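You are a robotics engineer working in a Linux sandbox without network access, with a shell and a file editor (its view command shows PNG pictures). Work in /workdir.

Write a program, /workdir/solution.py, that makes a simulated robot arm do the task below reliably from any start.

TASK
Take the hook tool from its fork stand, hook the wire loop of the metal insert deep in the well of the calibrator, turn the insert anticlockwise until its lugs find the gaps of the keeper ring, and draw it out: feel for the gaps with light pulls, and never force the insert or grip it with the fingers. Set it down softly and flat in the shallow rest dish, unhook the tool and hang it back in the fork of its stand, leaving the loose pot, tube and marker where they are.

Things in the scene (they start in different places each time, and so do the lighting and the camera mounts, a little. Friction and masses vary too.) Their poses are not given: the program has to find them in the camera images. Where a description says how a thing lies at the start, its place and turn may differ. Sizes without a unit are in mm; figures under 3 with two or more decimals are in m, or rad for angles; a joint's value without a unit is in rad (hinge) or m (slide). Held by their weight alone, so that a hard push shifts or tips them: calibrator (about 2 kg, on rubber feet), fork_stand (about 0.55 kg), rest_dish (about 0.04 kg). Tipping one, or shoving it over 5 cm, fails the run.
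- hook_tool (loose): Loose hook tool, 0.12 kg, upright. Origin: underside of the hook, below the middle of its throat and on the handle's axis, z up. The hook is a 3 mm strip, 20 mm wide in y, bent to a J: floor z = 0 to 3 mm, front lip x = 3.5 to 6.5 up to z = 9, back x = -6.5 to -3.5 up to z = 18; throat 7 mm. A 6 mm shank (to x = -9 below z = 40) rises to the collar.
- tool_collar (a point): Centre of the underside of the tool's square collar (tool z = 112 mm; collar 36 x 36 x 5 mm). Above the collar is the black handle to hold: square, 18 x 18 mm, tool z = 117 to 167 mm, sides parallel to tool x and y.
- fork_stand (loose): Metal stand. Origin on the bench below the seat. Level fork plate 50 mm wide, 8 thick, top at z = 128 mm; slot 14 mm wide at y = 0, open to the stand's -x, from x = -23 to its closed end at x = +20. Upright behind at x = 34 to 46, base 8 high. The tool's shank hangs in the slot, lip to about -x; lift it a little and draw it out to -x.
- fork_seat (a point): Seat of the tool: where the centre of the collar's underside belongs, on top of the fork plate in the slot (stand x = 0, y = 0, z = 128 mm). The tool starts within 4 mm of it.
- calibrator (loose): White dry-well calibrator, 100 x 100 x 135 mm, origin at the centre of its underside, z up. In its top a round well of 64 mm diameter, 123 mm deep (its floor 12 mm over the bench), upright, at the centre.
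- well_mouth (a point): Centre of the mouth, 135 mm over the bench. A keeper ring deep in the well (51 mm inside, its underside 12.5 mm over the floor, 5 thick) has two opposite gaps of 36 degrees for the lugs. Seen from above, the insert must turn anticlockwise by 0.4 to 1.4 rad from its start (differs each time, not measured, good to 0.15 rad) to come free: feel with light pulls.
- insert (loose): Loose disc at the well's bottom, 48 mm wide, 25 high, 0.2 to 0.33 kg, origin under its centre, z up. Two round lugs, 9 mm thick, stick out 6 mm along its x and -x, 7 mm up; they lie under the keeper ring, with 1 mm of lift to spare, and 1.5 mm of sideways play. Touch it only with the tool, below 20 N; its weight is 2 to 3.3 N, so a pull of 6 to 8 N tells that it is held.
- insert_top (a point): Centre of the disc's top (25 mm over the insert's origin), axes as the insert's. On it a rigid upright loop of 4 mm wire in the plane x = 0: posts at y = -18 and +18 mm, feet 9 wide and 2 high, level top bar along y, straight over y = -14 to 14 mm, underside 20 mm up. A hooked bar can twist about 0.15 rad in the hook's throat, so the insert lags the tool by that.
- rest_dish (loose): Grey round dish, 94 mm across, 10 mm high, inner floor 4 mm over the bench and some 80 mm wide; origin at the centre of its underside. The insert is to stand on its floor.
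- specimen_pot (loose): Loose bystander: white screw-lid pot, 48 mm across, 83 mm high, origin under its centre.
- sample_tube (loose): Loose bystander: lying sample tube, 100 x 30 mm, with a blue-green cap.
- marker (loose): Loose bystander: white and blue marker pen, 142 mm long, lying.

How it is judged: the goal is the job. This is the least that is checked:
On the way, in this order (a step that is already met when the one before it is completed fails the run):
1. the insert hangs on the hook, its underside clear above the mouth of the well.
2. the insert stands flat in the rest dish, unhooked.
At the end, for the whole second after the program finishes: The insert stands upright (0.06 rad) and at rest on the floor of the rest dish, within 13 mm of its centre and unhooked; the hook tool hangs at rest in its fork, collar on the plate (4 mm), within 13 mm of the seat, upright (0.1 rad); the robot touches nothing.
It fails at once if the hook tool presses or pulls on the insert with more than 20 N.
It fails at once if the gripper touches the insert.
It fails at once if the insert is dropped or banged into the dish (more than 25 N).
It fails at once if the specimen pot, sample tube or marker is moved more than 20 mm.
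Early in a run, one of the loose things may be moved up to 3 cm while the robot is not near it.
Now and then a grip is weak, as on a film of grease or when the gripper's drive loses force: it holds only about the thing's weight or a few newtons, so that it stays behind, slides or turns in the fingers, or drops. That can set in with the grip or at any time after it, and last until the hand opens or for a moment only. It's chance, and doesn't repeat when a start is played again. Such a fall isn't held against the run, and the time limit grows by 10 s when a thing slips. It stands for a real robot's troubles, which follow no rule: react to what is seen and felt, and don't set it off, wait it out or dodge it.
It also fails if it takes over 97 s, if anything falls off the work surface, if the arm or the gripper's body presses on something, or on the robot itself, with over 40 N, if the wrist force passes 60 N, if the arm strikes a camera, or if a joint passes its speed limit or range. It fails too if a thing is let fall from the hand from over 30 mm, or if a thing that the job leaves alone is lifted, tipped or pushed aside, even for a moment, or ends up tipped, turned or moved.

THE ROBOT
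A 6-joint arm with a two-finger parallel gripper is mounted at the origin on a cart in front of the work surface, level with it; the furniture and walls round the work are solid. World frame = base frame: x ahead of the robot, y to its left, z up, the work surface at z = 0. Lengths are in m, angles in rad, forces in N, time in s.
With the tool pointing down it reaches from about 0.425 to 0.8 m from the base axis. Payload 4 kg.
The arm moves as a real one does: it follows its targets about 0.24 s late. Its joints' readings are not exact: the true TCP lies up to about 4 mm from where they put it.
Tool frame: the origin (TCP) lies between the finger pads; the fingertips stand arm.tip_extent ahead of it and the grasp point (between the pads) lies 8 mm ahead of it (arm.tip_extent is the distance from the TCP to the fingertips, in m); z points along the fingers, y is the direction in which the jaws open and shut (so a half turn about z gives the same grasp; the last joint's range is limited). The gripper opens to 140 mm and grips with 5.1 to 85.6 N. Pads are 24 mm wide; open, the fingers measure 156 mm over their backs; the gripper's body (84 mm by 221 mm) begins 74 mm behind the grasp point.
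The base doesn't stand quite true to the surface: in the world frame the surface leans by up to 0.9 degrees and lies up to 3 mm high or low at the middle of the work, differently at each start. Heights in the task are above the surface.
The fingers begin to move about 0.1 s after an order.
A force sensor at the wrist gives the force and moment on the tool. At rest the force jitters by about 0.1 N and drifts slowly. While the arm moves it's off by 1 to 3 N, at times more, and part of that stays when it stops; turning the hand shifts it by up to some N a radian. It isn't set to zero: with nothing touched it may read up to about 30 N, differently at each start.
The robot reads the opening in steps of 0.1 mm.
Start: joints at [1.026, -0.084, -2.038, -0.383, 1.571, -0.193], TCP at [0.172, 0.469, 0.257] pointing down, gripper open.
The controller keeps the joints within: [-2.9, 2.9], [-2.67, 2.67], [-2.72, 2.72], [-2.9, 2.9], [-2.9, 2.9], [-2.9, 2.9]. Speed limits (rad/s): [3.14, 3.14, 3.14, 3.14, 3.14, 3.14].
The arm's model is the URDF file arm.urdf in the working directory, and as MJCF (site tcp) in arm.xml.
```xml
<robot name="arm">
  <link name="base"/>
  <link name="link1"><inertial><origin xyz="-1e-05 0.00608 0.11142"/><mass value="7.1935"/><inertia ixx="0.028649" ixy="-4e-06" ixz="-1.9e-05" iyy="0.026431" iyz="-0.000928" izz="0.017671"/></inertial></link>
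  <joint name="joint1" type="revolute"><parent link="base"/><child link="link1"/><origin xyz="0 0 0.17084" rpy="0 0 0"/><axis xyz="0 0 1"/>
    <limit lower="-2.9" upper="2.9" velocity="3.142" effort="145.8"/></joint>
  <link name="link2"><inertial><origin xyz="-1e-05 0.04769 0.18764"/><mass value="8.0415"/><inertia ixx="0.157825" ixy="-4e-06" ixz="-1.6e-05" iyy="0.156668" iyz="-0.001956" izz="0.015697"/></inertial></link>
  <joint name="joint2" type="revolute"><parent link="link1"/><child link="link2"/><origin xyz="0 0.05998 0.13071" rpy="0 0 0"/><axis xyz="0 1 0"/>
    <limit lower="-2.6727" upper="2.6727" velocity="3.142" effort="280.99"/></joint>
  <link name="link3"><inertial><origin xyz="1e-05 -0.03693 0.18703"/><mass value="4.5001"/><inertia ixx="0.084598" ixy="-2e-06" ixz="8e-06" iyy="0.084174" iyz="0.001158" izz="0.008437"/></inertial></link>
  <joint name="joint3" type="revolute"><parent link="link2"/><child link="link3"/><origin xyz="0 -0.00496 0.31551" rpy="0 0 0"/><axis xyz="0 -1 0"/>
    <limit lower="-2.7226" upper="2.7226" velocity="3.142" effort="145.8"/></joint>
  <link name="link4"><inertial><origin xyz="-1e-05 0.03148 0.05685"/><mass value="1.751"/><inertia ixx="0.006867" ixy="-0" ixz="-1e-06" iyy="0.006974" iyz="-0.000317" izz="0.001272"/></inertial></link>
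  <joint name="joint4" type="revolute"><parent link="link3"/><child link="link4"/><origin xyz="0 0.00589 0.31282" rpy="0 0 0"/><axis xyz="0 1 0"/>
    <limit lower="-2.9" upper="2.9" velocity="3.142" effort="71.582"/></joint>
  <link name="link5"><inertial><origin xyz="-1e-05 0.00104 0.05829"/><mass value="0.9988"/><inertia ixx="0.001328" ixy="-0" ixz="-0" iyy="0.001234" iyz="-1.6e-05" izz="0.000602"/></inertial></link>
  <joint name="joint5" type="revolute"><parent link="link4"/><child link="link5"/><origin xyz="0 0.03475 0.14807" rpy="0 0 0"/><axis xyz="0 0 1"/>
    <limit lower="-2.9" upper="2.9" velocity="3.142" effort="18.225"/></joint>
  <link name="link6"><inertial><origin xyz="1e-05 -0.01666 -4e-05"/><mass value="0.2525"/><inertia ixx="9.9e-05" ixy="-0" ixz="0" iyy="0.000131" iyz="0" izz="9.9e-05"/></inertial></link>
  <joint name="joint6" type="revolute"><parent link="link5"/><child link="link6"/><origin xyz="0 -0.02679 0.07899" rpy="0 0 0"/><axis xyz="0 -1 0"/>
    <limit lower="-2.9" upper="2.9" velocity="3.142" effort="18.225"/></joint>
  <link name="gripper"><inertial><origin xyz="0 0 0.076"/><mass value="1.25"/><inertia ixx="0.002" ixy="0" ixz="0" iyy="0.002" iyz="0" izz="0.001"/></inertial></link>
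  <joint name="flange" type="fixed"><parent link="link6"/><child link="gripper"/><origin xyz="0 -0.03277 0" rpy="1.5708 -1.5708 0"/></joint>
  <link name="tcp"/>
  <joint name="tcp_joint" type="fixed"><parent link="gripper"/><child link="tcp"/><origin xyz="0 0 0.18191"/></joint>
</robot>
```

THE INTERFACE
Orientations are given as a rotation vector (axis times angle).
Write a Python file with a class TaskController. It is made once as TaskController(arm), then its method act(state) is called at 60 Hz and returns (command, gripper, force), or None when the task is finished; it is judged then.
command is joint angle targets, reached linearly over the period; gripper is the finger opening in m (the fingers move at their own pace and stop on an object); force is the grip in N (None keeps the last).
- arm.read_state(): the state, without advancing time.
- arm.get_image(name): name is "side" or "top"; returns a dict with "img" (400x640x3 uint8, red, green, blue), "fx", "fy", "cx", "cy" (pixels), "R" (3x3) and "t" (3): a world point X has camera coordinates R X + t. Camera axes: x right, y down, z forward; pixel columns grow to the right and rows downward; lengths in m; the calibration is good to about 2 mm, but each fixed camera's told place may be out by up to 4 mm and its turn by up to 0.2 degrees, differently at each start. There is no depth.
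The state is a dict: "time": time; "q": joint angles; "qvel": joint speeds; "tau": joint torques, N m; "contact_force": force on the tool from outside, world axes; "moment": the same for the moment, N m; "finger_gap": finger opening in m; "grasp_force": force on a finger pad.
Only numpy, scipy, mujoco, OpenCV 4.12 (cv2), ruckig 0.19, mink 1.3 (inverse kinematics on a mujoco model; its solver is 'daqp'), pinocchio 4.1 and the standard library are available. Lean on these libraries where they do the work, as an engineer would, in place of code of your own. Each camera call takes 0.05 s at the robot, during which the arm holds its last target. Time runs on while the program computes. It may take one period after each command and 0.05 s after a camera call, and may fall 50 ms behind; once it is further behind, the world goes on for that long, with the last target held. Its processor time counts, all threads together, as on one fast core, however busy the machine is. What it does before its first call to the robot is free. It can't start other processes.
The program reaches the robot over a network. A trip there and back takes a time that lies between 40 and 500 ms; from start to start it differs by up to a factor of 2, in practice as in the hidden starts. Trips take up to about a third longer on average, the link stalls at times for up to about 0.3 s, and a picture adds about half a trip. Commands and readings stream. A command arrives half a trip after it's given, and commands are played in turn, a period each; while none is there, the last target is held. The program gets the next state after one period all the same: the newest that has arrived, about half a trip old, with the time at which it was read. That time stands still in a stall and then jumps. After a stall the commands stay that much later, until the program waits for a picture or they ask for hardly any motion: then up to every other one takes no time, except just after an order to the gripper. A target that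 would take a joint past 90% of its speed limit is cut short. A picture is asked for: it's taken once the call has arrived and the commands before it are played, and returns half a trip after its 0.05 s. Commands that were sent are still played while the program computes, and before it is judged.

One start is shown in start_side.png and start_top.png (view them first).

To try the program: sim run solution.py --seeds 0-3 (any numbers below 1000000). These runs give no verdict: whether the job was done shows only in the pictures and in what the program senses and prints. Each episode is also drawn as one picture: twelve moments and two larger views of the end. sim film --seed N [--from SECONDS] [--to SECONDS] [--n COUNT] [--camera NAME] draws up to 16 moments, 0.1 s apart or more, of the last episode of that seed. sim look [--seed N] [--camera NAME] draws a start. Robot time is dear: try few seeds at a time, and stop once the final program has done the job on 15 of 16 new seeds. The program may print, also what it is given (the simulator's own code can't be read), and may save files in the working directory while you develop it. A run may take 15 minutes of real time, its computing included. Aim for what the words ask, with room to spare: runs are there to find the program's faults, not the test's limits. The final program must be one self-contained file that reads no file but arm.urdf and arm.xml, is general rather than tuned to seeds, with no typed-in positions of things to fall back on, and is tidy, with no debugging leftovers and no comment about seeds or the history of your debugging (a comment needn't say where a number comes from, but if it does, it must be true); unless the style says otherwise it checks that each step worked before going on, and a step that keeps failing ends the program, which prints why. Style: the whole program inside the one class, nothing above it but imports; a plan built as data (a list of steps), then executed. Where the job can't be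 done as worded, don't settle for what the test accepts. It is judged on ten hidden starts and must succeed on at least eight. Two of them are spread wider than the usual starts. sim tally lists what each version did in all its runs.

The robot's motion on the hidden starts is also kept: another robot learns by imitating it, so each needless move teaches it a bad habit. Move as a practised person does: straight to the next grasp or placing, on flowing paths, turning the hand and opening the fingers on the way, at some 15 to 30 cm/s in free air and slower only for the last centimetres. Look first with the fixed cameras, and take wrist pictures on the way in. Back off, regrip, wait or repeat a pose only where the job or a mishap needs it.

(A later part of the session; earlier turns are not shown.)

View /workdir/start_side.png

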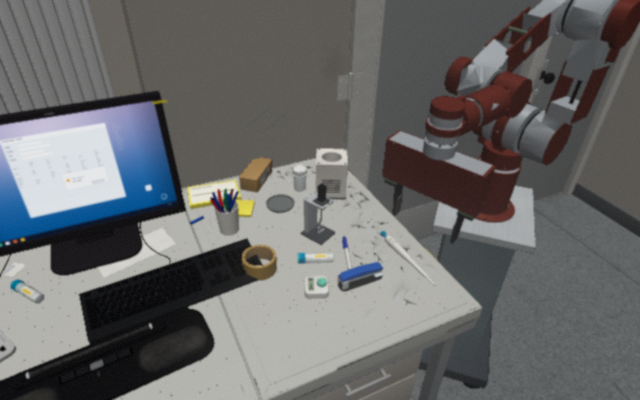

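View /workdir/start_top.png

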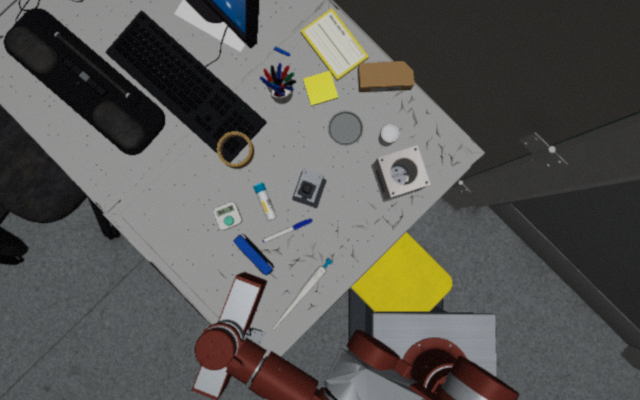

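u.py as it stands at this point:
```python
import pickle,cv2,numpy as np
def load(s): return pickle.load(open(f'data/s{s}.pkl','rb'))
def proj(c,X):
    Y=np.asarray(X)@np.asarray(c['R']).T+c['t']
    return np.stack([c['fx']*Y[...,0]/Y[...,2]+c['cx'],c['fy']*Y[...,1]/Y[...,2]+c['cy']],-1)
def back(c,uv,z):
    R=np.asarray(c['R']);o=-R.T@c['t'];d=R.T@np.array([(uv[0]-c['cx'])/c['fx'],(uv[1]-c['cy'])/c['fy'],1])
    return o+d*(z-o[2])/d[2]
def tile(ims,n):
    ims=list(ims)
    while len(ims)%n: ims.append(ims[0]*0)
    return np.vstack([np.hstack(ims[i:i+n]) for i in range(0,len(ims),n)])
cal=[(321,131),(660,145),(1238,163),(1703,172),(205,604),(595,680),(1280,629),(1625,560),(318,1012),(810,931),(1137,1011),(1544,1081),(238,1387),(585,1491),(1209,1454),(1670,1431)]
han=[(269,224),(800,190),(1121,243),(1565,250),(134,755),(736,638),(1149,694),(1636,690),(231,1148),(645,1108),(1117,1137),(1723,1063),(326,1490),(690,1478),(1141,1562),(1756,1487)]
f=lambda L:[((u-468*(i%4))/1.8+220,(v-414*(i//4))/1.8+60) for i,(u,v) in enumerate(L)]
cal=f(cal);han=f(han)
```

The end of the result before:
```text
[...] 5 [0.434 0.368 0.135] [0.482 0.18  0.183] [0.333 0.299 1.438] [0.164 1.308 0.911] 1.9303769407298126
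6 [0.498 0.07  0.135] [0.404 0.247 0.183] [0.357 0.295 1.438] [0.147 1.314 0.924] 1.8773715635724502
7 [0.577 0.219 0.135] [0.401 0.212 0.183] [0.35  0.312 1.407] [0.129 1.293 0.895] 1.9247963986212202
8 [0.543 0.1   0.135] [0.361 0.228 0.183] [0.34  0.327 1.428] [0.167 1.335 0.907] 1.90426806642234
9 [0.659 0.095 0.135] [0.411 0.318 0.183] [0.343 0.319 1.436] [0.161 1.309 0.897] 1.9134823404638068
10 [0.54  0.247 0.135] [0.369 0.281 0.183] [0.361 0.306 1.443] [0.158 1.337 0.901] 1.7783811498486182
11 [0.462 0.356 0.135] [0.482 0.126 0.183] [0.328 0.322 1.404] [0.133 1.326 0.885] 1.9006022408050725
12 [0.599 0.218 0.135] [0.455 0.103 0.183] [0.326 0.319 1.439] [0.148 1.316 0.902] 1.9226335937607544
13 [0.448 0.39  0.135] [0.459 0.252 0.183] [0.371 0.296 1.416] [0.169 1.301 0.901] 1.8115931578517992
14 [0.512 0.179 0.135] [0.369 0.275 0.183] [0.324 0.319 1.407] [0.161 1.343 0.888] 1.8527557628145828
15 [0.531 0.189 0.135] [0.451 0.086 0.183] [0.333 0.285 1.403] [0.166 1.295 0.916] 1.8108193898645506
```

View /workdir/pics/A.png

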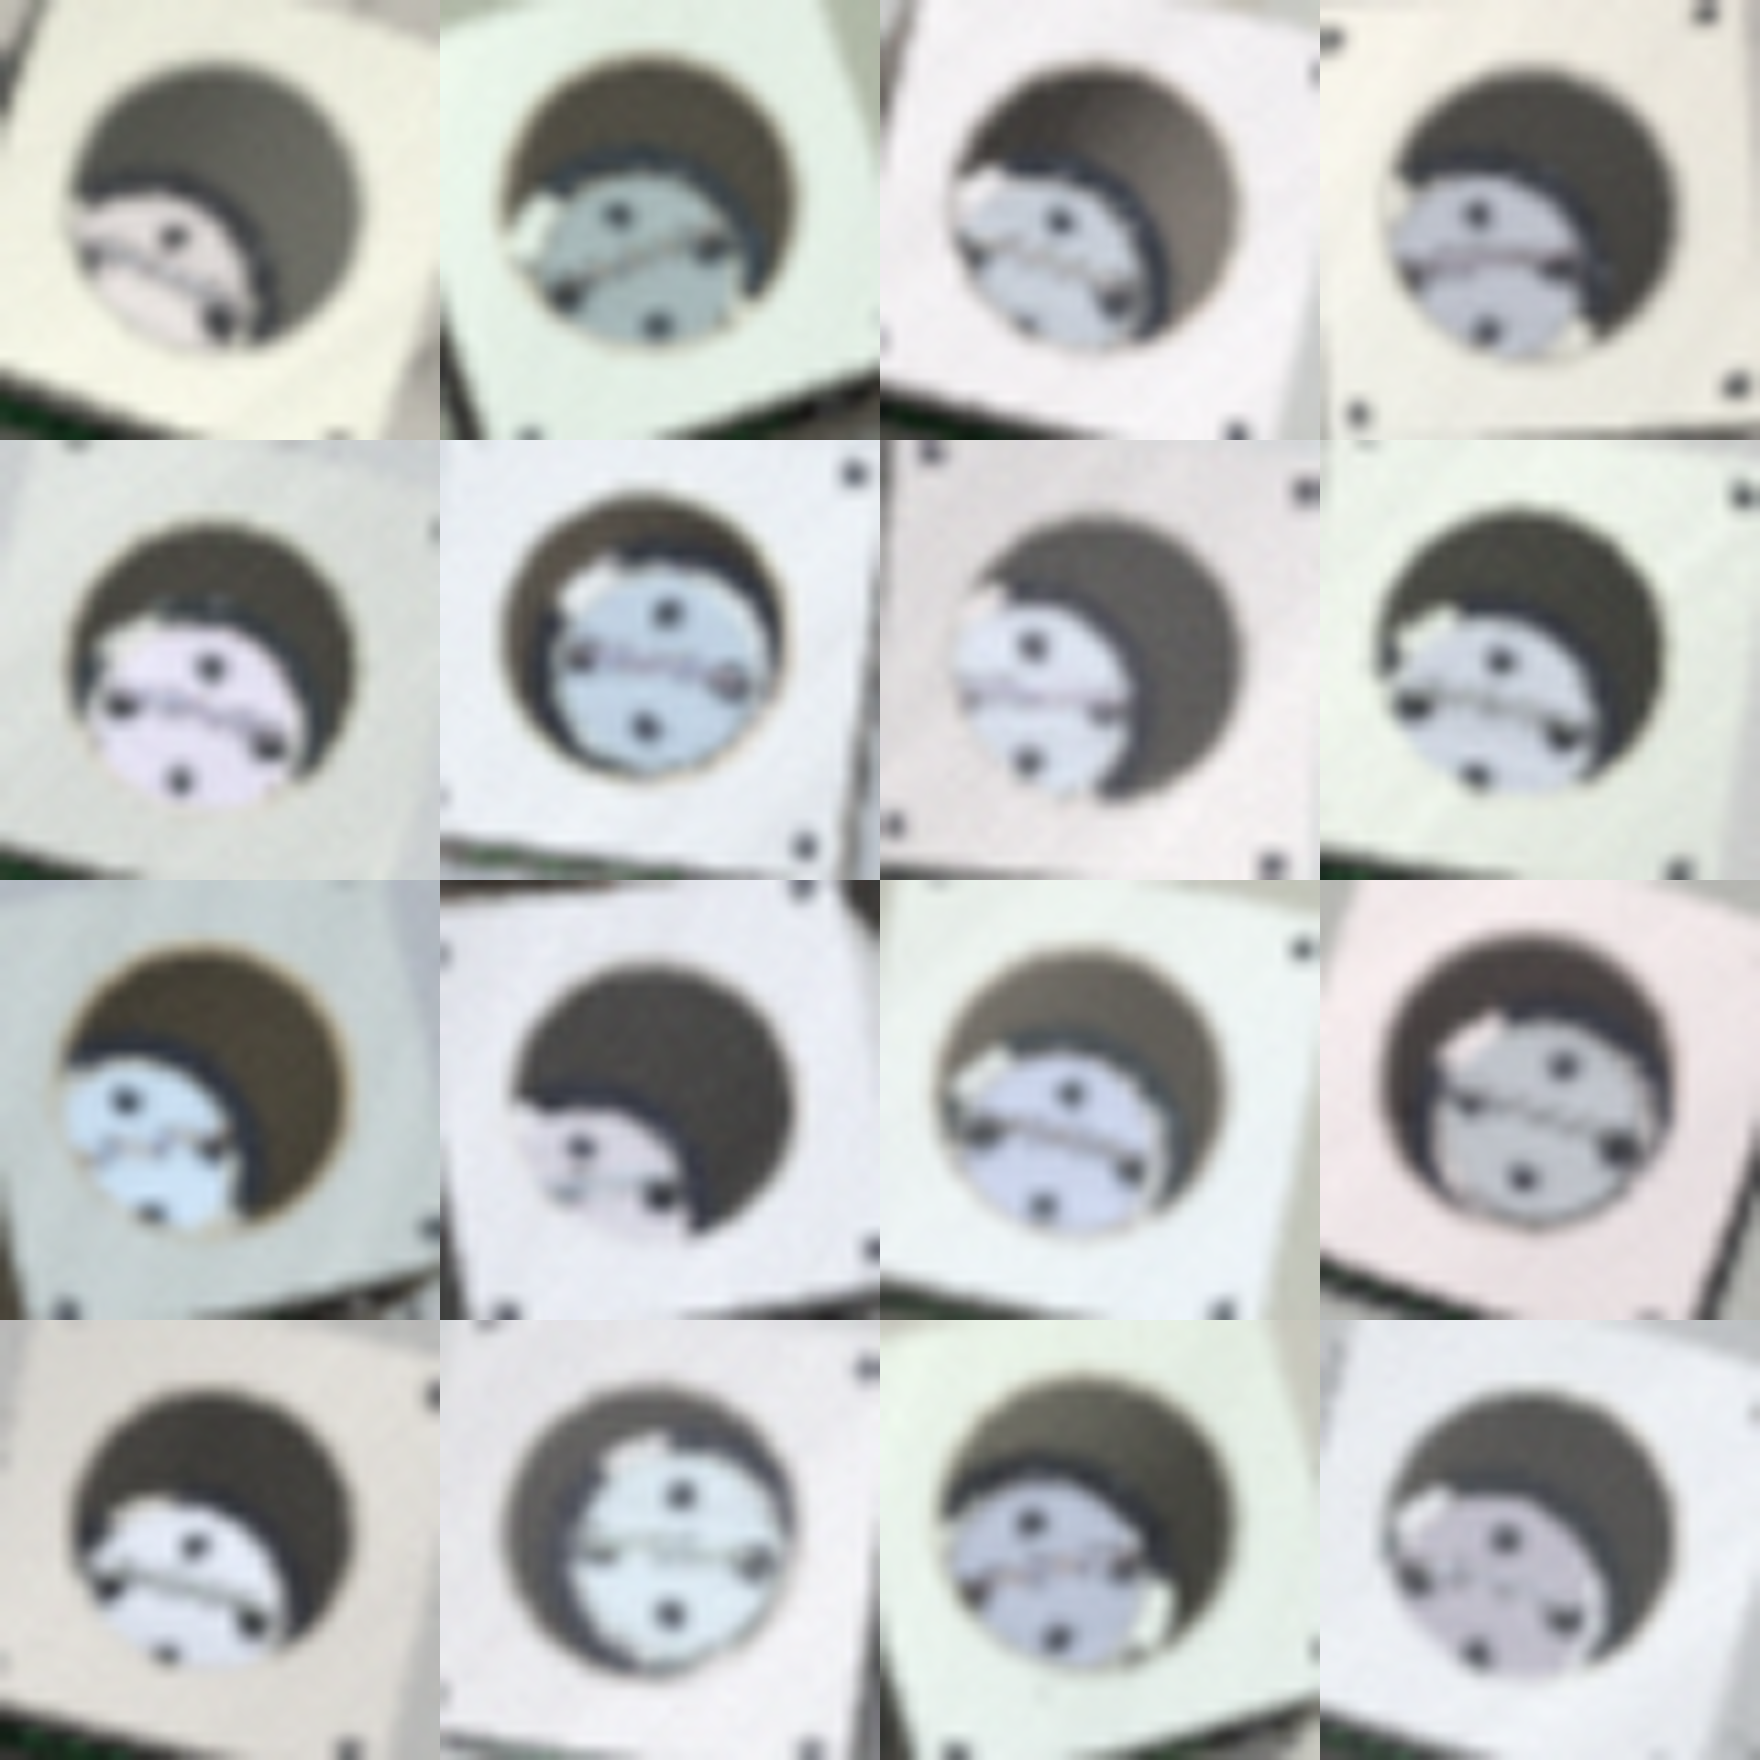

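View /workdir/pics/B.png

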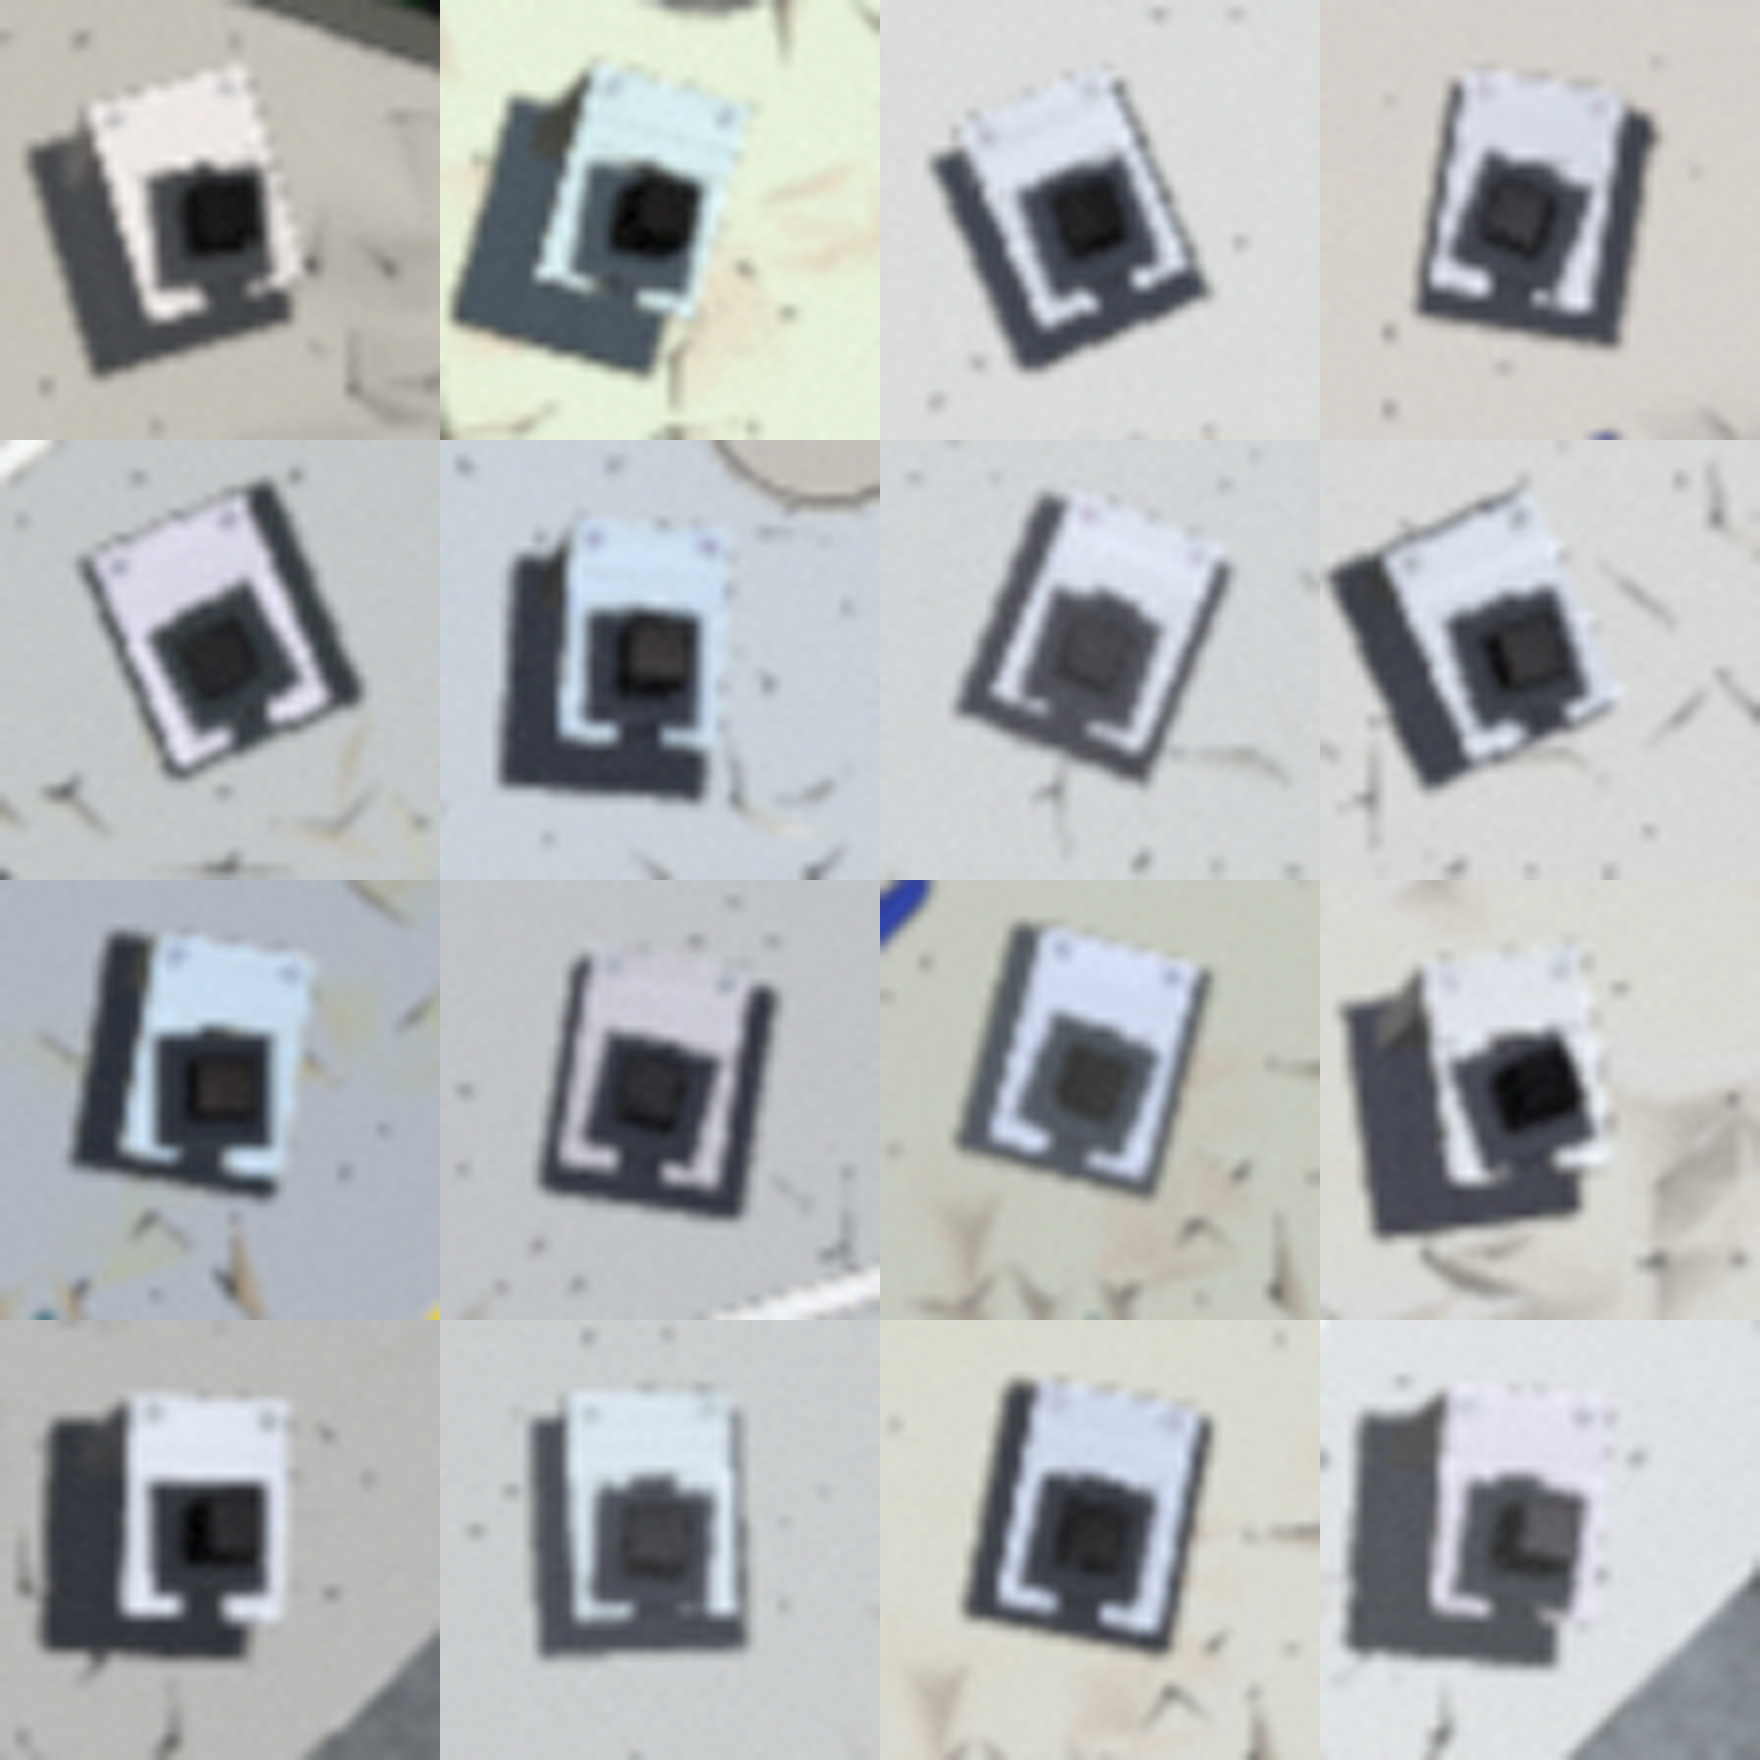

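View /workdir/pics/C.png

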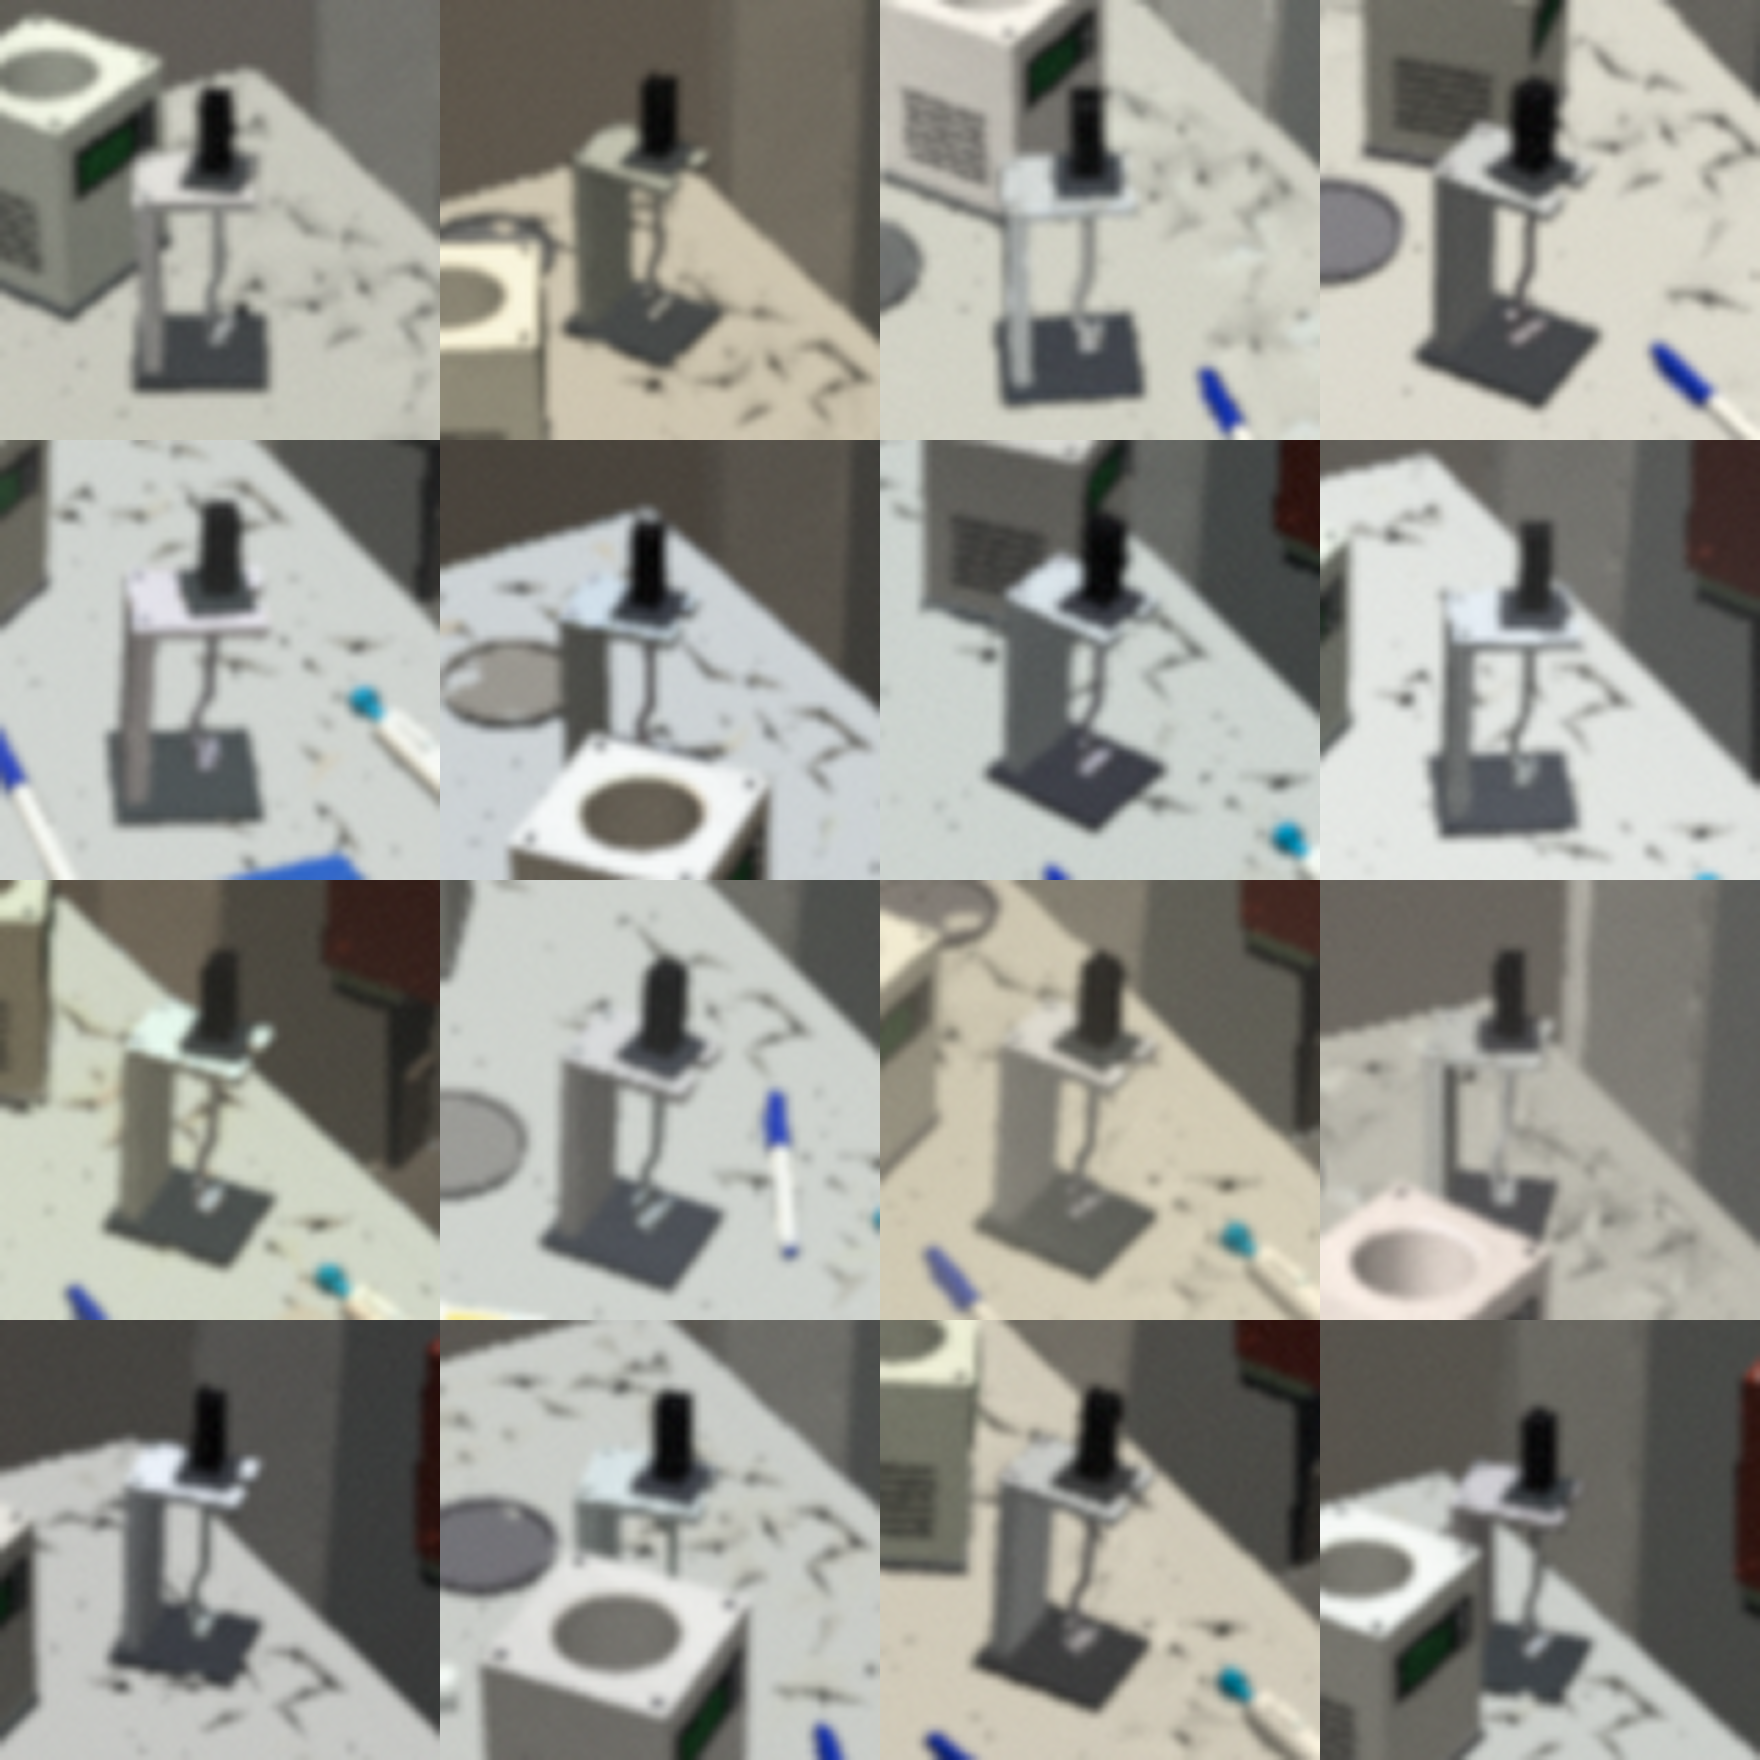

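```bash
cd /workdir; cat > e1.py <<'E'
import numpy as np, pickle, mujoco, mink
from scipy.spatial.transform import Rotation as Rot
class TaskController:
    def __init__(s, arm):
        s.arm=arm; s.m=mujoco.MjModel.from_xml_path('arm.xml'); s.c=mink.Configuration(s.m); s.f=mink.Configuration(s.m)
        s.task=mink.FrameTask('tcp','site',1,1); s.g=s.run(); s.log=[]; s.pics=[]; s.gap=.14
    def fk(s,q):
        s.f.update(q);T=s.f.get_transform_frame_to_world('tcp','site');R=T.rotation().as_matrix()
        return np.r_[T.translation(),np.arctan2(R[1,0],R[0,0])]
    def ik(s,p):
        R=Rot.from_euler('xz',[np.pi,p[3]]).as_matrix()
        s.task.set_target(mink.SE3.from_rotation_and_translation(mink.SO3.from_matrix(R),p[:3]))
        for _ in range(2): s.c.integrate_inplace(mink.solve_ik(s.c,[s.task],1,'daqp',1e-9),1)
        return s.c.q.copy()
    def go(s,p,T):
        a=s.p.copy();n=int(T*60)
        for i in range(1,n+1):
            u=i/n;s.p=a+(np.array(p)-a)*(10*u**3-15*u**4+6*u**5);yield
    def pic(s): s.pics.append(dict(top=s.arm.get_image('top'),side=s.arm.get_image('side'),p=s.fk(s.st['q'])))
    def run(s):
        s.c.update(s.st['q']);s.p=s.fk(s.st['q']);print(s.p)
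        y=0 if abs(s.p[3])<1.57 else np.pi*np.sign(s.p[3])
        s.pic();s.gap=.05
        yield from s.go([.452,.291,.225,y+.45],1.8);yield from s.go(s.p,1.5);s.pic()
        for d in ([0,0,.003,0],[0,0,.003,0],[0,0,-.003,0],[.003,0,0,0],[-.003,0,0,0],[0,.003,0,0],[0,-.003,0,0]):
            yield from s.go(s.p+d,.6);yield from s.go(s.p,.6)
        s.gap=.018
        yield from s.go([.561,.129,.30,y-.3],1.5);yield from s.go(s.p,1);s.pic()
        yield from s.go(s.p+[0,0,-.1,0],1.2);yield from s.go(s.p,1)
        yield from s.go(s.p+[0,0,0,1.3],2);yield from s.go(s.p,1);s.pic()
        pickle.dump((s.log,s.pics),open('data/e1.pkl','wb'))
    def act(s, st):
        s.st=st
        try: next(s.g)
        except StopIteration: return None
        q=s.ik(s.p)
        s.log.append(np.r_[st['time'],s.p,s.fk(st['q']),st['contact_force'],st['moment'],q,st['q'],st['finger_gap']])
        return q,s.gap,40
E
sim run e1.py --seeds 2; python3 -c "import matplotlib; print(matplotlib.__version__)"
cat >> u.py <<'E'
def plot(t,rows,fn,W=1800,H=200,marks=()):
    out=[]
    for name,Y in rows:
        Y=np.asarray(Y,float).reshape(len(t),-1);im=np.full((H,W,3),255,np.uint8);lo,hi=np.nanmin(Y),np.nanmax(Y)+1e-9
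        fx=lambda t:60+(t-t0)/(t1-t0)*(W-70);t0,t1=t[0],t[-1];fy=lambda y:H-12-(y-lo)/(hi-lo)*(H-24)
        st=10**np.floor(np.log10((hi-lo)/2));st*=5 if (hi-lo)/st>15 else 2 if (hi-lo)/st>7 else 1
        for v in np.arange(np.ceil(lo/st)*st,hi,st):
            cv2.line(im,(60,int(fy(v))),(W,int(fy(v))),(220,)*3);cv2.putText(im,'%.4g'%round(v,6),(2,int(fy(v))+4),0,.4,(0,0,0))
        for v in np.arange(np.ceil(t0),t1,1):
            cv2.line(im,(int(fx(v)),0),(int(fx(v)),H),(220,)*3);cv2.putText(im,'%g'%v,(int(fx(v)),H-2),0,.35,(0,0,0))
        for y,c in zip(Y.T,[(0,0,220),(0,150,0),(220,0,0),(0,0,0),(200,0,200),(0,170,200)]):
            cv2.polylines(im,[(np.c_[fx(t),fy(y)]*16).astype(np.int32)],False,c,1,cv2.LINE_AA,4)
        cv2.putText(im,name,(70,14),0,.5,(0,0,0));im[-1]=0;out.append(im)
    cv2.imwrite(fn,np.vstack(out))
E
python3 - <<'E'
from u import *
L,P=pickle.load(open('data/e1.pkl','rb'));L=np.array(L)
plot(L[:,0],[('err mm',np.clip((L[:,5:8]-L[:,1:4])*1e3,-5,5)),('pos',np.clip((L[:,5:8]-[.452,.291,.225])*1e3,-5,9)),('F',L[:,9:12]-L[0,9:12]),('M',L[:,12:15]-L[0,12:15]),('qerr mrad',np.clip(L[:,21:27]-L[:,15:21],-.012,.012)*1e3),('gap',L[:,27])],'pics/p.png',H=250)
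cv2.imwrite('pics/A.png',tile([cv2.resize(p[c]['img'][y:y+300,170:520,::-1],None,fx=1.4,fy=1.4,interpolation=cv2.INTER_CUBIC) for c,y in (('top',100),('side',0)) for p in P],4))
E
```

View /workdir/pics/p.png

View /workdir/pics/A.png

```text
seed 2: ran (22.51 s)
  peaks (forces smoothed over 0.04 s; joint_speed as a share of its limit): {'wrist_N': 0.91, 'joint_speed': 0.37}
  printed:
    [0.16994948 0.46556833 0.25166442 1.21902142]
seed 2 drawn, picture: /workdir/pics/film_17_2.png
1 run
Traceback (most recent call last):
  File "<string>", line 1, in <module>
    import matplotlib; print(matplotlib.__version__)
    ^^^^^^^^^^^^^^^^^
ModuleNotFoundError: No module named 'matplotlib'
```

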